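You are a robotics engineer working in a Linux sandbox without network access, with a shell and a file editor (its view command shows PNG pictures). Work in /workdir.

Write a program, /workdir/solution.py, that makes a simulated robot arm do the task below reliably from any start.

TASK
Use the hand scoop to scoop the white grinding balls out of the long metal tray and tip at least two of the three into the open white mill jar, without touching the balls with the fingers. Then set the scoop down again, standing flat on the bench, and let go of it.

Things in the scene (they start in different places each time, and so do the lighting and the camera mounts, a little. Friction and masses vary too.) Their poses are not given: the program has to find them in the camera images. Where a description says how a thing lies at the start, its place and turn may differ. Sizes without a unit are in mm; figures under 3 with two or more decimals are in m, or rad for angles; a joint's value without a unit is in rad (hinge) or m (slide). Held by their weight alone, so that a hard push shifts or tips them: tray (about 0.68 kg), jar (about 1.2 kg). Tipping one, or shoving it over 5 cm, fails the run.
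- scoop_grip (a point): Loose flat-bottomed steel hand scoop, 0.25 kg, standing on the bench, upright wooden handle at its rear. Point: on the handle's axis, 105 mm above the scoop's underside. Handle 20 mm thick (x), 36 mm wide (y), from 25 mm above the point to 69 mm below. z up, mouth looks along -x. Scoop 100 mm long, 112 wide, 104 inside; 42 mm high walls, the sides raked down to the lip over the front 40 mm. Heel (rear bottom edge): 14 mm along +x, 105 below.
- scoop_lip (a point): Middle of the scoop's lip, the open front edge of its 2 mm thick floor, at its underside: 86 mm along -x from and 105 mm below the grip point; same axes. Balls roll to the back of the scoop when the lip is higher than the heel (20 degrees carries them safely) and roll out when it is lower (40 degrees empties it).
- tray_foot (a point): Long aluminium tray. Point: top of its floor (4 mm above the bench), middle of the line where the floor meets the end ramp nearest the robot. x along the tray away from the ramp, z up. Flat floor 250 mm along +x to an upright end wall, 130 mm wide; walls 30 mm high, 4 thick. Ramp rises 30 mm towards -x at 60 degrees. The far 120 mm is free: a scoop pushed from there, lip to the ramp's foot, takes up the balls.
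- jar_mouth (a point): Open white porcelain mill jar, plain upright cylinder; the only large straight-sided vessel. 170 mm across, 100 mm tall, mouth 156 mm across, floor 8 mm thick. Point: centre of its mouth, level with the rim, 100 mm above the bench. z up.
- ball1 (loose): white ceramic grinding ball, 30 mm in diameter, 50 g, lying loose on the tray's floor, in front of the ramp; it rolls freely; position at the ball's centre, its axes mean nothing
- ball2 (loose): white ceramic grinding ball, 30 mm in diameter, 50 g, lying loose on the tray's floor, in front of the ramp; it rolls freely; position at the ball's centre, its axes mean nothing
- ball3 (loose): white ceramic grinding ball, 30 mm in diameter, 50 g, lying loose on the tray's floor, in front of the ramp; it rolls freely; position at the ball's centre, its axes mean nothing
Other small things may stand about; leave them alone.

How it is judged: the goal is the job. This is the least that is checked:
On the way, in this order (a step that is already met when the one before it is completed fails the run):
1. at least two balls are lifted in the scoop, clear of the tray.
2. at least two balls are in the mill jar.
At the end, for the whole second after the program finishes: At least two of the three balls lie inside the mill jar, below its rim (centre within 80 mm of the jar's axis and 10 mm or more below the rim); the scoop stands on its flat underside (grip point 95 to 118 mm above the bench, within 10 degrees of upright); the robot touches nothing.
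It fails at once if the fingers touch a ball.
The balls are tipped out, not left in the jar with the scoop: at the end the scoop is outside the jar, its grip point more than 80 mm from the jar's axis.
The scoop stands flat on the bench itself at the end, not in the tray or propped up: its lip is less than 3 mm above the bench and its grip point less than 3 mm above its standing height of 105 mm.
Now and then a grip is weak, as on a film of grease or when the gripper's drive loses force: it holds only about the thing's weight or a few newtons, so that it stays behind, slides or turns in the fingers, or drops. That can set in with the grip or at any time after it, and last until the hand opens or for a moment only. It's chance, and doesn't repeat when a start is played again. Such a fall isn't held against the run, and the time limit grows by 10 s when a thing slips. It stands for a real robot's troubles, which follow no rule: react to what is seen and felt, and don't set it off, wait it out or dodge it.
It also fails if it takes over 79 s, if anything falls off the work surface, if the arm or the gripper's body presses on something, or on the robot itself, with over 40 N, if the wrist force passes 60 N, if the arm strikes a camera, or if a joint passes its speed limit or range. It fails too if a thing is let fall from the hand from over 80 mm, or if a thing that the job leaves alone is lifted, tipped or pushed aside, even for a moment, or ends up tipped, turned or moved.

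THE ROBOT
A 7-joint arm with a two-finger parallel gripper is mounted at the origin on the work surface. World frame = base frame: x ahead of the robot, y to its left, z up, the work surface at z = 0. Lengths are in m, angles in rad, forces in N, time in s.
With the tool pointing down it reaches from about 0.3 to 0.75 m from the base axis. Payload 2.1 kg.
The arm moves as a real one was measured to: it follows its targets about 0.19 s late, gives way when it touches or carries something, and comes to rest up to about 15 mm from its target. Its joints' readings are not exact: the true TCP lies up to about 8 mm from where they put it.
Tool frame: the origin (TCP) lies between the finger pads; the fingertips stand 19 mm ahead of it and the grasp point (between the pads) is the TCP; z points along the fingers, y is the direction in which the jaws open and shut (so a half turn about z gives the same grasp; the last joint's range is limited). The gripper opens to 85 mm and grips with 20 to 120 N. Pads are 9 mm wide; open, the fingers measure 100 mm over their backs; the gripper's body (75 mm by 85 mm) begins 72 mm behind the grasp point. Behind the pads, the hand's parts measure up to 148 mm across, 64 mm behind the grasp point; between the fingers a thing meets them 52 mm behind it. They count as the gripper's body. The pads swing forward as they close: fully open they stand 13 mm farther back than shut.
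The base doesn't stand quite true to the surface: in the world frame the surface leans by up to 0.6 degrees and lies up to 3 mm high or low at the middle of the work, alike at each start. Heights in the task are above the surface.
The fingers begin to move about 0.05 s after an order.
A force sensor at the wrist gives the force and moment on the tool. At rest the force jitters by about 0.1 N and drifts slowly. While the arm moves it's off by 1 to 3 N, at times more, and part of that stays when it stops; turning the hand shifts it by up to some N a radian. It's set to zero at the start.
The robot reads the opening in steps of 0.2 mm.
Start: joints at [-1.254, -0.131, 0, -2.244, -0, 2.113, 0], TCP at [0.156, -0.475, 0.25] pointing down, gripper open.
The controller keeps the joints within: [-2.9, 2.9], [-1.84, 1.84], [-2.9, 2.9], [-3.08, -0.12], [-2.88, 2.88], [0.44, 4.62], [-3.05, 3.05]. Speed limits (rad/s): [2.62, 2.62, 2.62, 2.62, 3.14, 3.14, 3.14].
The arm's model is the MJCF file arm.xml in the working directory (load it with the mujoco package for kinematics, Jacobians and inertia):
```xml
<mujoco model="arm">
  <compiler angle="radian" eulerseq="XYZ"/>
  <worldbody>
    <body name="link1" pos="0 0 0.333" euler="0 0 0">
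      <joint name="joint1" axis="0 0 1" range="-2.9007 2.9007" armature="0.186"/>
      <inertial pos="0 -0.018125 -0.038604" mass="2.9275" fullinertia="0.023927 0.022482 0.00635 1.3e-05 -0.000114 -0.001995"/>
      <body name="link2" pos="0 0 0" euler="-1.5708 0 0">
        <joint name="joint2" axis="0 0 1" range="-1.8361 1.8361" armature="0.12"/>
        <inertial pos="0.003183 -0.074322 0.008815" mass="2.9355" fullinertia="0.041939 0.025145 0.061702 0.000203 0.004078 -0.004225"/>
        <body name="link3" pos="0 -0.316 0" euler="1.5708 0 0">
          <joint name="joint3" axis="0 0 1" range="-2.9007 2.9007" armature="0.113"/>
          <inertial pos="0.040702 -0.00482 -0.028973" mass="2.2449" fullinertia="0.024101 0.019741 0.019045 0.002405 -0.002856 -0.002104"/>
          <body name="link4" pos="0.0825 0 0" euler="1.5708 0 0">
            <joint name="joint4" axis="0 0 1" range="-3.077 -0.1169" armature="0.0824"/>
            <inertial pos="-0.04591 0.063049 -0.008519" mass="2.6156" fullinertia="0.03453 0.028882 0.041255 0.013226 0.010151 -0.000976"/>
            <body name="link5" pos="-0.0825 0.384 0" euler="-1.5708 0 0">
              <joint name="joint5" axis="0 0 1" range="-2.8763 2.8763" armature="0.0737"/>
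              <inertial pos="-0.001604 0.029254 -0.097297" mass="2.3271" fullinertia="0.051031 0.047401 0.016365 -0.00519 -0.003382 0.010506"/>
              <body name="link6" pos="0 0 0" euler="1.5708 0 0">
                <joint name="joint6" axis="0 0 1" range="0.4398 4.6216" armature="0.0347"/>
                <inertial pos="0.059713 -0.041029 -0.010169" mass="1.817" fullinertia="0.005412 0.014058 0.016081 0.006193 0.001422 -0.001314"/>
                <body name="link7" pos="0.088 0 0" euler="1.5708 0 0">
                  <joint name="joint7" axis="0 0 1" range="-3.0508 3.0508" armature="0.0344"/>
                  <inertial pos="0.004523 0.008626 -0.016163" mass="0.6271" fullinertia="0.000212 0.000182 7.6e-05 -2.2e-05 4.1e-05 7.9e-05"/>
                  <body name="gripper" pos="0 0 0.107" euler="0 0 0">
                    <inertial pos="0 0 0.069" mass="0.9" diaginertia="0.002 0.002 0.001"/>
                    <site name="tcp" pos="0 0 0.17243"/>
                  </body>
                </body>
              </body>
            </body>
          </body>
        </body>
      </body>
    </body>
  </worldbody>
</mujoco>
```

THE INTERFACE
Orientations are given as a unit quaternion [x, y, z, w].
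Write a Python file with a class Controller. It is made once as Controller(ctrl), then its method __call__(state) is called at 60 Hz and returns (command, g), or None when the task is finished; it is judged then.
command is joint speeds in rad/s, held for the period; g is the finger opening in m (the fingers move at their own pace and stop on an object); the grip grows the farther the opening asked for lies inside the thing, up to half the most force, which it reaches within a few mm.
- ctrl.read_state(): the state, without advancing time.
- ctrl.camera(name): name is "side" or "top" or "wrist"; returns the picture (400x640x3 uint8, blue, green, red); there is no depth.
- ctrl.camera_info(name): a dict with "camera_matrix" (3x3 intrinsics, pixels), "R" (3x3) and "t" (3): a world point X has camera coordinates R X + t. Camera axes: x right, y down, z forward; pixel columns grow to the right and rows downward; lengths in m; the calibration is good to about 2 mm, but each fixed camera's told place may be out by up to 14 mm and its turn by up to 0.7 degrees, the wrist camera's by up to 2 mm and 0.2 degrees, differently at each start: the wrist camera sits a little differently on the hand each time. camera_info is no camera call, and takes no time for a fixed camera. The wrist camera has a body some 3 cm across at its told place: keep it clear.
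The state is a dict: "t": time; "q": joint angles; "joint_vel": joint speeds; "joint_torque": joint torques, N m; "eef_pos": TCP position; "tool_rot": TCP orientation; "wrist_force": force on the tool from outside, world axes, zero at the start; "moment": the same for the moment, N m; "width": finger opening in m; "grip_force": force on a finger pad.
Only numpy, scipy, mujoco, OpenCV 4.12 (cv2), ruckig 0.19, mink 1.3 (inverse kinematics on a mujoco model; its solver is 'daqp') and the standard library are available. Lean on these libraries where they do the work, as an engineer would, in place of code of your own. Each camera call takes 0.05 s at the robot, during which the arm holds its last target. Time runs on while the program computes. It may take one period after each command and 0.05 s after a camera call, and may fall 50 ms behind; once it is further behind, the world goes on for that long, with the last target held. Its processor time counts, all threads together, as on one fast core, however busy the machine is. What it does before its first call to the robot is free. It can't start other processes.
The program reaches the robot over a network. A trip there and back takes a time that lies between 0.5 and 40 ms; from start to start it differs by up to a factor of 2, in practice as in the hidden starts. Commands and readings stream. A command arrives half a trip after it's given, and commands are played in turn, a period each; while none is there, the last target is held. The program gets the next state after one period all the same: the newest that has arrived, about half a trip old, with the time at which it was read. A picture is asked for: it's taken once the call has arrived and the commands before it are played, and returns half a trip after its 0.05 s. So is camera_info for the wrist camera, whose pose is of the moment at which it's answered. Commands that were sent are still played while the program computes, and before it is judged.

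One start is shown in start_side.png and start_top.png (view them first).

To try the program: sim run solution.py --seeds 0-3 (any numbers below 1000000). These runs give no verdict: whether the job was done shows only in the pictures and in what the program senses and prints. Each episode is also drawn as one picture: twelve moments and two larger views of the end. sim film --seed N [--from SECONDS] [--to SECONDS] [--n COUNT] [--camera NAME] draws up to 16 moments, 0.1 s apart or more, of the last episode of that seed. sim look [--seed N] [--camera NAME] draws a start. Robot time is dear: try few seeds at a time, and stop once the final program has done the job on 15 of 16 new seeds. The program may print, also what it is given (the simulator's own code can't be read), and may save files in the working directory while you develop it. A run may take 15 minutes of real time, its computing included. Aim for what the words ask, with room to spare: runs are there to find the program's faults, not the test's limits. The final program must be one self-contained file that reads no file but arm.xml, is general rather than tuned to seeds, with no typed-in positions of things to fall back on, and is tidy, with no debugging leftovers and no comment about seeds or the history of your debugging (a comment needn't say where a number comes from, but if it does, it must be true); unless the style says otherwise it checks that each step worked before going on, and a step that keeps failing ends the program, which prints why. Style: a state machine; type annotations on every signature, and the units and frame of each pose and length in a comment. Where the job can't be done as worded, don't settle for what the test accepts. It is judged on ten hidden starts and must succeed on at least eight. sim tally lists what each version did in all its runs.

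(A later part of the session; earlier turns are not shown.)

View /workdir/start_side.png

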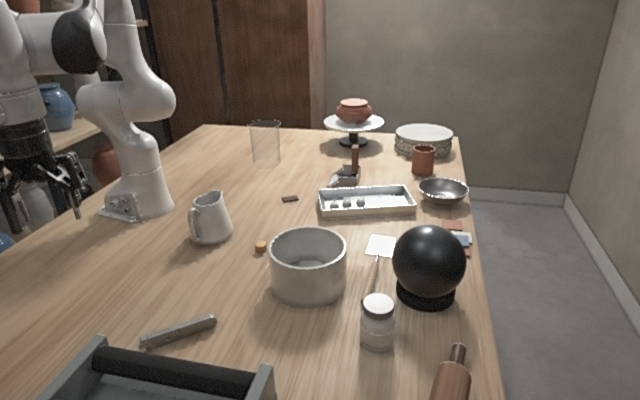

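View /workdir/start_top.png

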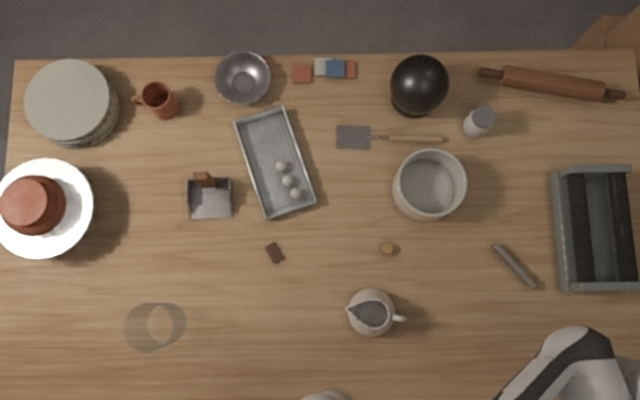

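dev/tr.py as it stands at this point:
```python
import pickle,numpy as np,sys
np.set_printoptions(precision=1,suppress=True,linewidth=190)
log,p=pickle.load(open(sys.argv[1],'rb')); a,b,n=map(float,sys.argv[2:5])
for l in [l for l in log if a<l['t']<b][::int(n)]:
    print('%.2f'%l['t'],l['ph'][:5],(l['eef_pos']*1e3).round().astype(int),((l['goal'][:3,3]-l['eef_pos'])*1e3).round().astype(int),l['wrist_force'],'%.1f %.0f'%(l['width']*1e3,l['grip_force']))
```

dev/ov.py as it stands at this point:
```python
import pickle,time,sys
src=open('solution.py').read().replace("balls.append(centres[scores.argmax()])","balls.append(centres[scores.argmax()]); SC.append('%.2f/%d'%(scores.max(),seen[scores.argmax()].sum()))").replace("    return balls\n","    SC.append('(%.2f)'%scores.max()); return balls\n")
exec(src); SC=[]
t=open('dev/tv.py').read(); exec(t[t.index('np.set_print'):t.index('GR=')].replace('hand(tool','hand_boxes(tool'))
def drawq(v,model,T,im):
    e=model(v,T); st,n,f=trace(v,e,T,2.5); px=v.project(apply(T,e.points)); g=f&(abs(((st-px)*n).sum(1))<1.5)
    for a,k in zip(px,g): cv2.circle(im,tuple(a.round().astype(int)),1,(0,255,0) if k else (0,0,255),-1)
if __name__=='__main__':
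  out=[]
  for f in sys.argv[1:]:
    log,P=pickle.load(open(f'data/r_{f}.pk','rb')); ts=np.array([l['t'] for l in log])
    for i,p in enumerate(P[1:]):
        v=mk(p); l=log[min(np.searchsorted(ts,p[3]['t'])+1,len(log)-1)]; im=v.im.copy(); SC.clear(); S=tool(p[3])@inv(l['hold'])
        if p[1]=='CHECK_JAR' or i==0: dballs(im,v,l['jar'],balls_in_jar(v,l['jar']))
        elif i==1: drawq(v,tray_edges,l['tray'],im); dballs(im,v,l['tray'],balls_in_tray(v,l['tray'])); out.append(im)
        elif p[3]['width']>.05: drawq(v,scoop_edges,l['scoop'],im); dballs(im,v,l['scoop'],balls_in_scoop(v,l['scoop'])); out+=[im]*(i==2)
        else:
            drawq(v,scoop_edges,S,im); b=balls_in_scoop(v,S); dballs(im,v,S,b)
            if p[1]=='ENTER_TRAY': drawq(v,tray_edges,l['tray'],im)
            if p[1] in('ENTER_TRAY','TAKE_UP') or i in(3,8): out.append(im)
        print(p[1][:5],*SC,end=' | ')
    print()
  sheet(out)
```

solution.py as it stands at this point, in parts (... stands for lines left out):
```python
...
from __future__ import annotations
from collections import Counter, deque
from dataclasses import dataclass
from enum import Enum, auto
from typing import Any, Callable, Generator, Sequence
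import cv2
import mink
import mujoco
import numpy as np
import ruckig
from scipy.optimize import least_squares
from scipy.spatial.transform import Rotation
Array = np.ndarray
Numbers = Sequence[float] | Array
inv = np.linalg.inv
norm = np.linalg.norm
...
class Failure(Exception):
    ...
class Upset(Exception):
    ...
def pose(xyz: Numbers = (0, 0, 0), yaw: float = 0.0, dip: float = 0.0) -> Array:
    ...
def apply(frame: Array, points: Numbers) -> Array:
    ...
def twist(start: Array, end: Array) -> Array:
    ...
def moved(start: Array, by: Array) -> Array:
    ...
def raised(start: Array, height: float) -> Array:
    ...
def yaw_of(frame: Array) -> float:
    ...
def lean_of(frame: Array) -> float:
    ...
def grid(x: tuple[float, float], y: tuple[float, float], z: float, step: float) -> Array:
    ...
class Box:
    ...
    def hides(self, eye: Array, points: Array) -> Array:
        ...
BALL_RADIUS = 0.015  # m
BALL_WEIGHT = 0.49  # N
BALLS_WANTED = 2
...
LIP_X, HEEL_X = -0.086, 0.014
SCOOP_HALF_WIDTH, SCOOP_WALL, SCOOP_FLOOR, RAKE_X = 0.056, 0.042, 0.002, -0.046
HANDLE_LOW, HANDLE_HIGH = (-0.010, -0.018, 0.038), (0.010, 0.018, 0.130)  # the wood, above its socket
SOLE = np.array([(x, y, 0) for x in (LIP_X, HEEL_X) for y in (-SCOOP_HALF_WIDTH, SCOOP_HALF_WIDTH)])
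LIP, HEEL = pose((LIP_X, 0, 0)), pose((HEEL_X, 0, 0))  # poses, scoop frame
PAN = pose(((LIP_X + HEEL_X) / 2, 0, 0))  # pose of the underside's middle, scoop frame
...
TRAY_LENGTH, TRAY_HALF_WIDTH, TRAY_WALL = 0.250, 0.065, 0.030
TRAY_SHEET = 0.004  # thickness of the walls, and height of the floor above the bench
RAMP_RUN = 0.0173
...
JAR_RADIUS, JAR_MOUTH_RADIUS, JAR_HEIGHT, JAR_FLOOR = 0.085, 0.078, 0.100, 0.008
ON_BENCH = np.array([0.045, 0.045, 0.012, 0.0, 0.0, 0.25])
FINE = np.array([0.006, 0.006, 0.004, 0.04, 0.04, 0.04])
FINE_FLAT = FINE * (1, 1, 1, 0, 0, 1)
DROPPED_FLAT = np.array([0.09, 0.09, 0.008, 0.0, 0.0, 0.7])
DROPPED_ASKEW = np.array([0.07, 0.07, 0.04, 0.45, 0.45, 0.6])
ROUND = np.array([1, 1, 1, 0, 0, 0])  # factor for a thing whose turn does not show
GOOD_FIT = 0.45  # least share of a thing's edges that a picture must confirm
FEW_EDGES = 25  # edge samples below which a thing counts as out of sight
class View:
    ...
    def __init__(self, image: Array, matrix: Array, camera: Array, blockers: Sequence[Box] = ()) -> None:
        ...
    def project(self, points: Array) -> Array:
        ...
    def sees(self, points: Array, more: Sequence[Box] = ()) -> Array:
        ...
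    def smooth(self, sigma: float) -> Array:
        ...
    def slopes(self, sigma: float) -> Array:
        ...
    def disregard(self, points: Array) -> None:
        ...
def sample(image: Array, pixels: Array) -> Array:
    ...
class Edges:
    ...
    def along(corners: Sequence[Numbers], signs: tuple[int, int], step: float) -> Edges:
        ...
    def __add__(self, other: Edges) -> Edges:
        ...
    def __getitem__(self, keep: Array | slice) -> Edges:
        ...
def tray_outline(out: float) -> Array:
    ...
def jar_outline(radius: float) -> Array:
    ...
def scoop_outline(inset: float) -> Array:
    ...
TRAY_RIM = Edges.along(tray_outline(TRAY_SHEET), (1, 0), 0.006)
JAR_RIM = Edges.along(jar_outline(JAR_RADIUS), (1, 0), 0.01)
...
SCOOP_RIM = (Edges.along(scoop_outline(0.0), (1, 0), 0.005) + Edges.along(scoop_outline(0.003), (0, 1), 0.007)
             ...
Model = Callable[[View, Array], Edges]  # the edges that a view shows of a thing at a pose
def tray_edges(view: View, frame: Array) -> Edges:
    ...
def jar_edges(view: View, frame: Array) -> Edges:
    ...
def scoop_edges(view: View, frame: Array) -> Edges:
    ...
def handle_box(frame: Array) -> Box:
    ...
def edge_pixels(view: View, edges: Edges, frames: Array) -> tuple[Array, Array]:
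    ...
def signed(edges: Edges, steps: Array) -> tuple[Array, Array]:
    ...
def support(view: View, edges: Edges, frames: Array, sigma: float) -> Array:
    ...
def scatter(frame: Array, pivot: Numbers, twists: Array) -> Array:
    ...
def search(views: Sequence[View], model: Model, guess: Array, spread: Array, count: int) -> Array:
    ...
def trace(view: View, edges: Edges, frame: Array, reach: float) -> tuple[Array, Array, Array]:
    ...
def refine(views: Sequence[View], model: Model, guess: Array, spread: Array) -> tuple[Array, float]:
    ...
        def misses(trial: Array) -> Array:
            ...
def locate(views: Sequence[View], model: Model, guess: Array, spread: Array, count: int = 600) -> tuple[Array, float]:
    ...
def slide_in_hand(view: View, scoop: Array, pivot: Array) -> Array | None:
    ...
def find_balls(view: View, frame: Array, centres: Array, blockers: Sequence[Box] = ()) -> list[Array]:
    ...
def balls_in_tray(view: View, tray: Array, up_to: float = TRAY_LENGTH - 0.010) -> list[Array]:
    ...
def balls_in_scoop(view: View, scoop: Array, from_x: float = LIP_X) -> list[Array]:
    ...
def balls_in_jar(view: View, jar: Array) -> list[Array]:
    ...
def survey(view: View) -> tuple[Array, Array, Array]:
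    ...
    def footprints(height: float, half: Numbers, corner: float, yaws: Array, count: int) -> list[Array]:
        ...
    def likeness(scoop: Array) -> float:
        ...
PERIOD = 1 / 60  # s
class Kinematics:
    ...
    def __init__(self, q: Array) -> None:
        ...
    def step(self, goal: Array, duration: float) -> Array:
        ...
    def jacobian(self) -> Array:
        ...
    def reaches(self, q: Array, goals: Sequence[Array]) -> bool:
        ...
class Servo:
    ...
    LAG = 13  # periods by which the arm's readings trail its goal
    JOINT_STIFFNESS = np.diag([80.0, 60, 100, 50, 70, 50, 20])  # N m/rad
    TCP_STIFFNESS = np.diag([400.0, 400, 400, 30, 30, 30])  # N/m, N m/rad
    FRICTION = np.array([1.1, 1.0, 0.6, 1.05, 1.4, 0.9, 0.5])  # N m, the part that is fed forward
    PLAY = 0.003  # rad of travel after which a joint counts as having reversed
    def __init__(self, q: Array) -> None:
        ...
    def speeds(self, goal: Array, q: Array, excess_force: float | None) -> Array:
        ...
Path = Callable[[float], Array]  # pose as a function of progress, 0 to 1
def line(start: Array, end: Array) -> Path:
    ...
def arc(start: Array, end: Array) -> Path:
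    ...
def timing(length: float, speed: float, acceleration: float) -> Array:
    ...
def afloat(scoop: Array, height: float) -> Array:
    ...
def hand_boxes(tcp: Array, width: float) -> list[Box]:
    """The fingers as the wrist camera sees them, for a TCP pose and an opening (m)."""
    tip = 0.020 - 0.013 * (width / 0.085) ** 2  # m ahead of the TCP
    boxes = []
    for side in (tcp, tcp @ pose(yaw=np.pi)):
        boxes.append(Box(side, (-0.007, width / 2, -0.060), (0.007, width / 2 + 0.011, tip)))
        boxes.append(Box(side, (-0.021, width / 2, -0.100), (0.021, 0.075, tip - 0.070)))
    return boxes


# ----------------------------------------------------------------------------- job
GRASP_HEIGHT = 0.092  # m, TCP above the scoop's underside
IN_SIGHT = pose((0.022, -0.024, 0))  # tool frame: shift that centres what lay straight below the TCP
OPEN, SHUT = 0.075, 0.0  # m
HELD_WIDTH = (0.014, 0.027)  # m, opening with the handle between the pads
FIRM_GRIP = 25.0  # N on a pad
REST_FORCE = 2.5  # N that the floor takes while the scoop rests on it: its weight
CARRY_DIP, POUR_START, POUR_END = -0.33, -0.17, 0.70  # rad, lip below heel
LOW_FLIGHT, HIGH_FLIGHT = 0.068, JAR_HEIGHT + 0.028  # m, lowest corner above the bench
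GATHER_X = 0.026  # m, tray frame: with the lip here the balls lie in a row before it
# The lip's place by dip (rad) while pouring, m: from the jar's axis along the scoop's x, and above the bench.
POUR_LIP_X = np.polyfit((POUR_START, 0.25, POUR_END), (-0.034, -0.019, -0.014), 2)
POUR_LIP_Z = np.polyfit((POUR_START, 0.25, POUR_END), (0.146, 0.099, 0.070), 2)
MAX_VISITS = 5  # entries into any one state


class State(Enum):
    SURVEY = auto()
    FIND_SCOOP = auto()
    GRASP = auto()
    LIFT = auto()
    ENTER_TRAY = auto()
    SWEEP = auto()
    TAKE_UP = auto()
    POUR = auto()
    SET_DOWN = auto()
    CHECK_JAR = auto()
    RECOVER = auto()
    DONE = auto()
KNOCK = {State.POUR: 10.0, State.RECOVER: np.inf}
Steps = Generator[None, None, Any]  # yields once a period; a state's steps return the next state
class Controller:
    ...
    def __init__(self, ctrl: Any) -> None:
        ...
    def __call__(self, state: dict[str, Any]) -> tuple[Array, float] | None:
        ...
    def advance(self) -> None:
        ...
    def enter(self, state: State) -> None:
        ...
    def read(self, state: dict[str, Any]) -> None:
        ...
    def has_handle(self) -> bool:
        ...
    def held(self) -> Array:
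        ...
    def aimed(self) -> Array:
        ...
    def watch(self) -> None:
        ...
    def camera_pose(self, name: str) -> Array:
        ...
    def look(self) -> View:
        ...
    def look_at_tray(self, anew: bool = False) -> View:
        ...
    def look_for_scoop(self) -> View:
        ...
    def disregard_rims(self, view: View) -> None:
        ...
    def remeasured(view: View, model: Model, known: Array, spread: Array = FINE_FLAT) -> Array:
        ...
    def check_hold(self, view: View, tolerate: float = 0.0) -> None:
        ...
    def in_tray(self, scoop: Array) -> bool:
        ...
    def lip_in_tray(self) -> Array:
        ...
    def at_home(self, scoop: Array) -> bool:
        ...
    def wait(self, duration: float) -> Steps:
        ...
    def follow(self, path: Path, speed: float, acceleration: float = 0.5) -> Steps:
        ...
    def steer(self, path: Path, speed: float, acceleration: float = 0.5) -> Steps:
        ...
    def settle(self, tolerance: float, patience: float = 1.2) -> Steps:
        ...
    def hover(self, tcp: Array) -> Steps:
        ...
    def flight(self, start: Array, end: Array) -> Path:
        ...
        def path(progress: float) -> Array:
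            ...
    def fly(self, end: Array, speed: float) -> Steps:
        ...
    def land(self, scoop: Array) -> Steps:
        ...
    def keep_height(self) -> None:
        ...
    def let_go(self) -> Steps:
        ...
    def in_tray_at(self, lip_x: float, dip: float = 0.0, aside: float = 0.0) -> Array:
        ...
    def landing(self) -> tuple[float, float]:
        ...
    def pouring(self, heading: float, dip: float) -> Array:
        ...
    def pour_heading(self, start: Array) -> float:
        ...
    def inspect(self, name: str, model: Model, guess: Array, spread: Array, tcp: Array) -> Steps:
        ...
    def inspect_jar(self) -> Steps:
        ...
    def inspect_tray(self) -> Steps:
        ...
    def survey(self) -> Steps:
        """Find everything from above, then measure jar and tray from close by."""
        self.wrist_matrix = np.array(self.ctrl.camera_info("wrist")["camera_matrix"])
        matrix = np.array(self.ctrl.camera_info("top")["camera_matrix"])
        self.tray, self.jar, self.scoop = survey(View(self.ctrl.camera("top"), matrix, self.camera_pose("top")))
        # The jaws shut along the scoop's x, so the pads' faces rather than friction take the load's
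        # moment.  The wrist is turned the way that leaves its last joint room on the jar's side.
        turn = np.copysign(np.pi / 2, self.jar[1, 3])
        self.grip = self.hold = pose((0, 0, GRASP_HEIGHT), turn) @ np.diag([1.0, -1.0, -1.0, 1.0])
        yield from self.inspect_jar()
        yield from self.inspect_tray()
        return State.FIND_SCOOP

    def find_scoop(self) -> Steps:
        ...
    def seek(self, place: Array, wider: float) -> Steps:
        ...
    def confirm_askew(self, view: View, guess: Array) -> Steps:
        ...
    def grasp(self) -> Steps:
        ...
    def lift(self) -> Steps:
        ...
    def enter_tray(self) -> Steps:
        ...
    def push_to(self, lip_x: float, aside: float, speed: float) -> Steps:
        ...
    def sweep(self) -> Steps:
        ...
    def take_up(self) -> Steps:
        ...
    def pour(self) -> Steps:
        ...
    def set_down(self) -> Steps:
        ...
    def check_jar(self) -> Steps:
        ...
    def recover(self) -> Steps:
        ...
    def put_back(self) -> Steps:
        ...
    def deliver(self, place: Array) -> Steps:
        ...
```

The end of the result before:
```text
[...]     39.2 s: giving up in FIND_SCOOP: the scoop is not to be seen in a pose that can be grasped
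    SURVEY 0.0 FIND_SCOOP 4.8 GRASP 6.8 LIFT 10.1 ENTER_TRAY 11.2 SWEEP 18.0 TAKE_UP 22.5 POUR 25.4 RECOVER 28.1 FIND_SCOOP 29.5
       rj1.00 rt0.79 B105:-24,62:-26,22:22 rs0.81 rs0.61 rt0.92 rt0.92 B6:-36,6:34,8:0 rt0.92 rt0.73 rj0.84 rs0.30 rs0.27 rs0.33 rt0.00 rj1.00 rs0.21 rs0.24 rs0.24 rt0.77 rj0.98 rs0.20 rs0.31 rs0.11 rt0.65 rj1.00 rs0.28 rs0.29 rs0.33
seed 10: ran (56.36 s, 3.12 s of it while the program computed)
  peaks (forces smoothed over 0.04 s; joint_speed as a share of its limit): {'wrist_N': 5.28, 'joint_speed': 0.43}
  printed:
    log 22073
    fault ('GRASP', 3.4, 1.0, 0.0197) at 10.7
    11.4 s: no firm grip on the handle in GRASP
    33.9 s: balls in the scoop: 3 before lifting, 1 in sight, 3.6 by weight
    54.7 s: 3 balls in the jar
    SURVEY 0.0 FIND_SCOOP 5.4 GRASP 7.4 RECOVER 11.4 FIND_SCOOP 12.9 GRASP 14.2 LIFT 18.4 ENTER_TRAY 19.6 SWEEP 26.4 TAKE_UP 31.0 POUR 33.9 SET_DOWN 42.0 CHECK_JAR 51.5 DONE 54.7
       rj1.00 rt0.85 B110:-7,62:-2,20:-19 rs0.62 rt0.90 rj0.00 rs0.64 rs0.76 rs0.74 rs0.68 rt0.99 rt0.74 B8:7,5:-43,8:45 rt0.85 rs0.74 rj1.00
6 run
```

```bash
cd /workdir; python3 - <<'E'
exec(open('dev/ov.py').read().split("if __name__")[0])
out=[]
for f,t0,n in (('15388',20,6),('22825',12,2),('16635',20,4)):
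    log,p=pickle.load(open(f'data/r_{f}.pk','rb')); ts=np.array([l['t'] for l in log])
    for x in [x for x in p if x[1]=='FIND_SCOOP' and x[3]['t']>t0][:n]:
        im=x[2]['image'].copy(); cv2.putText(im,f"{f} {x[1]} {x[3]['t']:.1f}",(5,20),0,.7,(0,255,0),2); out.append(im)
        if f=='15388':
            S=[l for l in log if l['t']>x[3]['t'] and l['ph']=='GRASP'][0]['scoop']; drawq(mk(x),scoop_edges,S,im); print(S[:3,3]*1e3,Rotation.from_matrix(S[:3,:3]).as_euler('ZYX',True))
sheet(out)
E
python3 dev/tr.py data/r_15388.pk 43 46 12; sim film --seed 2 --from 30.4 --to 46 --n 8 --camera side
```

View /workdir/m.png

```text
[ 512.  -173.8   25.7] [56.6 23.5 -9.4]
[ 512.  -173.8   25.7] [56.6 23.5 -9.4]
[ 512.  -173.8   25.7] [56.6 23.5 -9.4]
[ 512.  -173.8   25.7] [56.6 23.5 -9.4]
[ 502.  -190.2   19.6] [56.  28.3 -9.8]
[ 502.  -190.2   19.6] [56.  28.3 -9.8]
43.02 GRASP [ 516 -110  177] [  9   0 -14] [ 1.  -0.2 -0.5] 75.0 0
43.22 GRASP [ 523 -106  159] [ 1 -4  3] [ 0.7  1.3 -0.9] 75.0 0
43.42 GRASP [ 526 -111  160] [-3 -3 -6] [1.  1.3 0.2] 75.0 0
43.62 GRASP [ 524 -117  157] [ -2  -5 -21] [0.  0.5 0.7] 75.0 0
43.82 GRASP [ 521 -125  142] [ -1  -6 -23] [0.9 1.5 0.1] 75.0 0
44.02 GRASP [ 519 -133  121] [  1  -2 -12] [ 0.3 -0.7 -0.2] 75.0 0
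44.22 GRASP [ 518 -137  109] [1 2 0] [-0.6  0.  -0.7] 75.0 0
44.42 GRASP [ 519 -137  108] [0 2 1] [-0.1  0.7 -0.1] 75.0 0
44.62 GRASP [ 520 -137  108] [0 2 1] [-0.   0.4  0.2] 75.0 0
44.82 GRASP [ 520 -137  108] [0 2 1] [-0.2  0.3  0.1] 75.0 0
45.02 GRASP [ 523 -132  109] [-4 -3  0] [ 1.9  2.9 -3.3] 55.4 2
45.22 GRASP [ 524 -128  109] [-5 -8  0] [ 1.5  2.2 -2.2] 31.4 58
45.42 GRASP [ 524 -130  109] [-4 -6  0] [ 1.4  4.  -2.5] 31.4 58
45.62 RECOV [ 523 -132  109] [-4 -3  0] [ 1.7  3.4 -2.3] 31.4 58
45.82 RECOV [ 517 -139  109] [2 4 0] [-0.7  0.7  0.1] 55.9 0
picture: /workdir/pics/part_1_2.png
```

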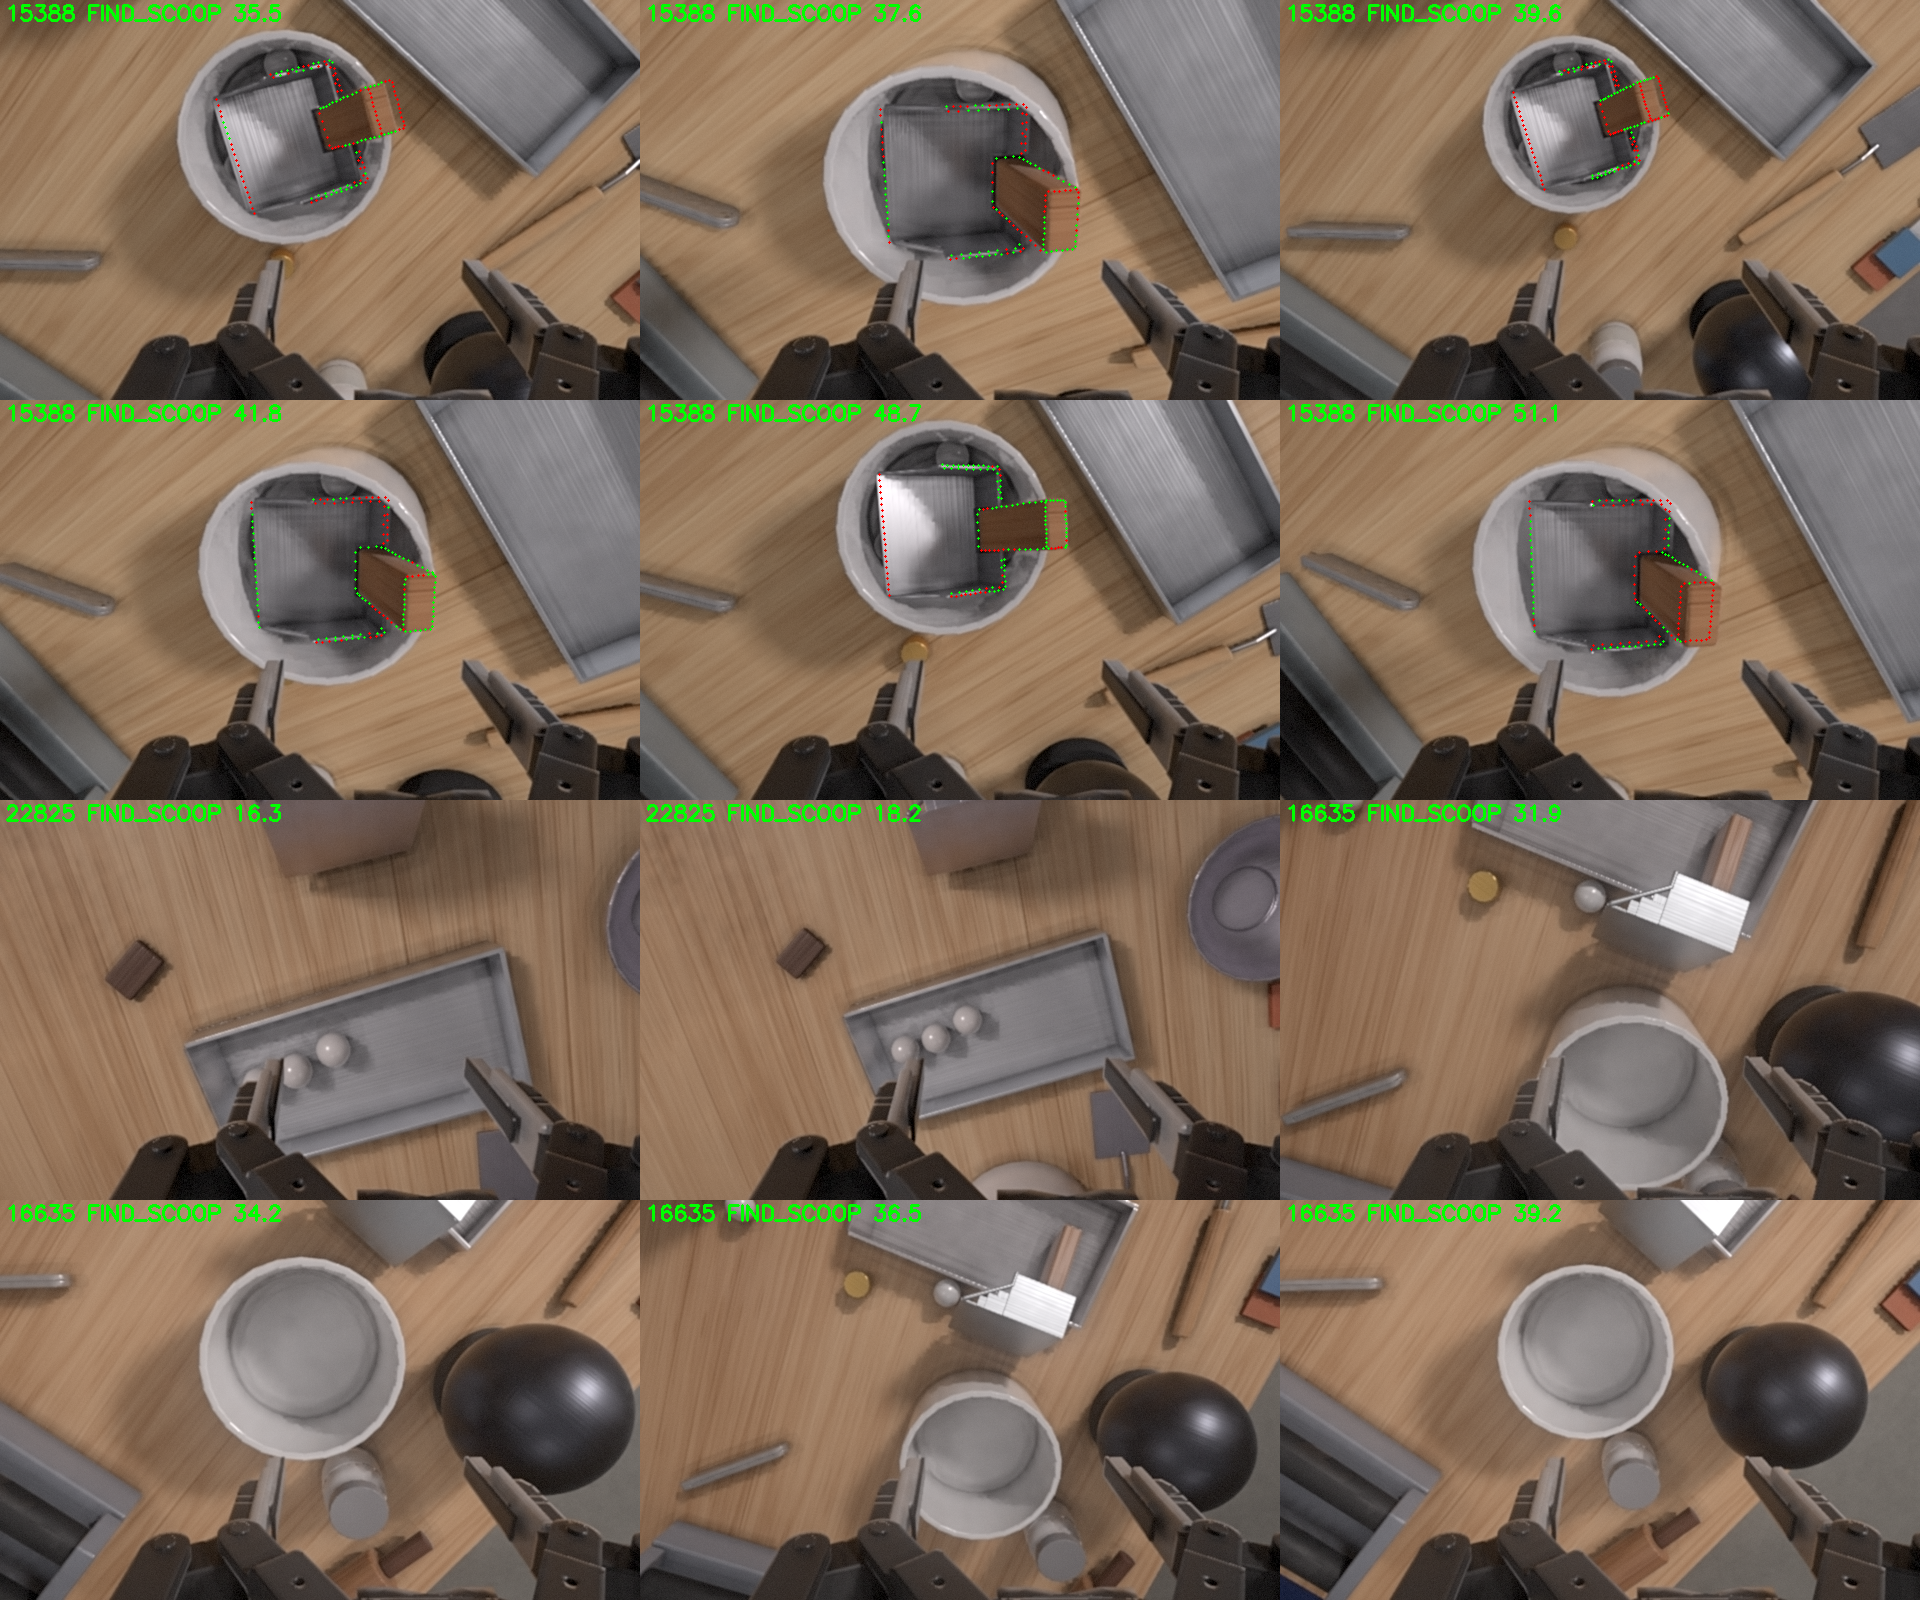

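```bash
cd /workdir; sim film --seed 6 --from 12.9 --to 14.5 --n 16 --camera wrist; python3 dev/tr.py data/r_22825.pk 12.9 15 5
```

```text
picture: /workdir/pics/part_2_6.png
12.92 ENTER [573 246 165] [ 34 -40   0] [-0.5 -0.  -1.6] 18.7 59
13.00 ENTER [584 228 165] [ 34 -40  -1] [-0.6 -1.2 -2.5] 18.7 59
13.08 ENTER [596 210 166] [ 34 -38  -1] [ 2.7 -0.9 -2.4] 18.7 59
13.17 RECOV [608 192 167] [ 24 -23   0] [ 1.8  0.7 -0.6] 23.9 0
13.25 RECOV [620 174 168] [12 -6 -3] [-0.  -1.  -1.9] 24.0 0
13.33 RECOV [629 162 170] [ 3  6 -5] [ 1.6 -3.4 -0.3] 24.0 0
13.42 RECOV [633 157 170] [-1 11 -5] [ 0.2 -1.6  0.2] 24.0 0
13.50 RECOV [634 159 169] [-2 10 -4] [ 0.1 -0.6 -0.1] 24.0 0
13.58 RECOV [633 164 167] [-2  6 -2] [ 0.3  0.1 -0.3] 24.0 0
13.67 RECOV [632 169 166] [-3  5 -1] [ 0.8 -0.5 -0.5] 15.5 0
13.75 RECOV [630 173 165] [-2  1  0] [ 0.9 -0.2  0.3] 3.0 0
13.83 RECOV [629 177 165] [-1 -2  0] [ 0.3 -0.3  0.4] 14.0 0
13.92 RECOV [629 179 166] [-1 -4  0] [ 0.  -0.  -0.1] 26.6 0
14.00 RECOV [629 179 166] [-1 -4  0] [-0.1 -0.1 -0.5] 39.1 0
14.08 RECOV [629 178 166] [-1 -4  0] [ 0.  -0.4 -0.3] 51.4 0
14.17 RECOV [629 177 166] [-1 -3  0] [ 0.3 -0.2  0.7] 64.0 0
14.25 RECOV [630 176 166] [-2 -2  0] [ 0.3 -0.5  0.2] 74.6 0
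14.33 RECOV [630 175 166] [-2 -1  1] [ 0.2 -0.2 -0.1] 75.0 0
14.42 RECOV [630 175 166] [-2 -1  4] [ 0.2  0.  -0.2] 75.0 0
14.50 RECOV [630 175 166] [-2 -1 12] [ 0.5 -0.2 -0.2] 75.0 0
14.58 RECOV [629 175 167] [-1  0 21] [ 0.7 -0.2 -0.4] 75.0 0
14.67 RECOV [628 175 171] [ 0  0 31] [ 0.4 -0.8 -0.6] 75.0 0
14.75 RECOV [628 175 179] [ 0 -1 36] [-0.  -0.5 -0.9] 75.0 0
14.83 RECOV [628 176 191] [ 0 -1 36] [ 0.3 -0.7 -0.7] 75.0 0
14.92 RECOV [628 176 205] [ 0 -2 30] [-0.9 -0.4  0. ] 75.0 0
```

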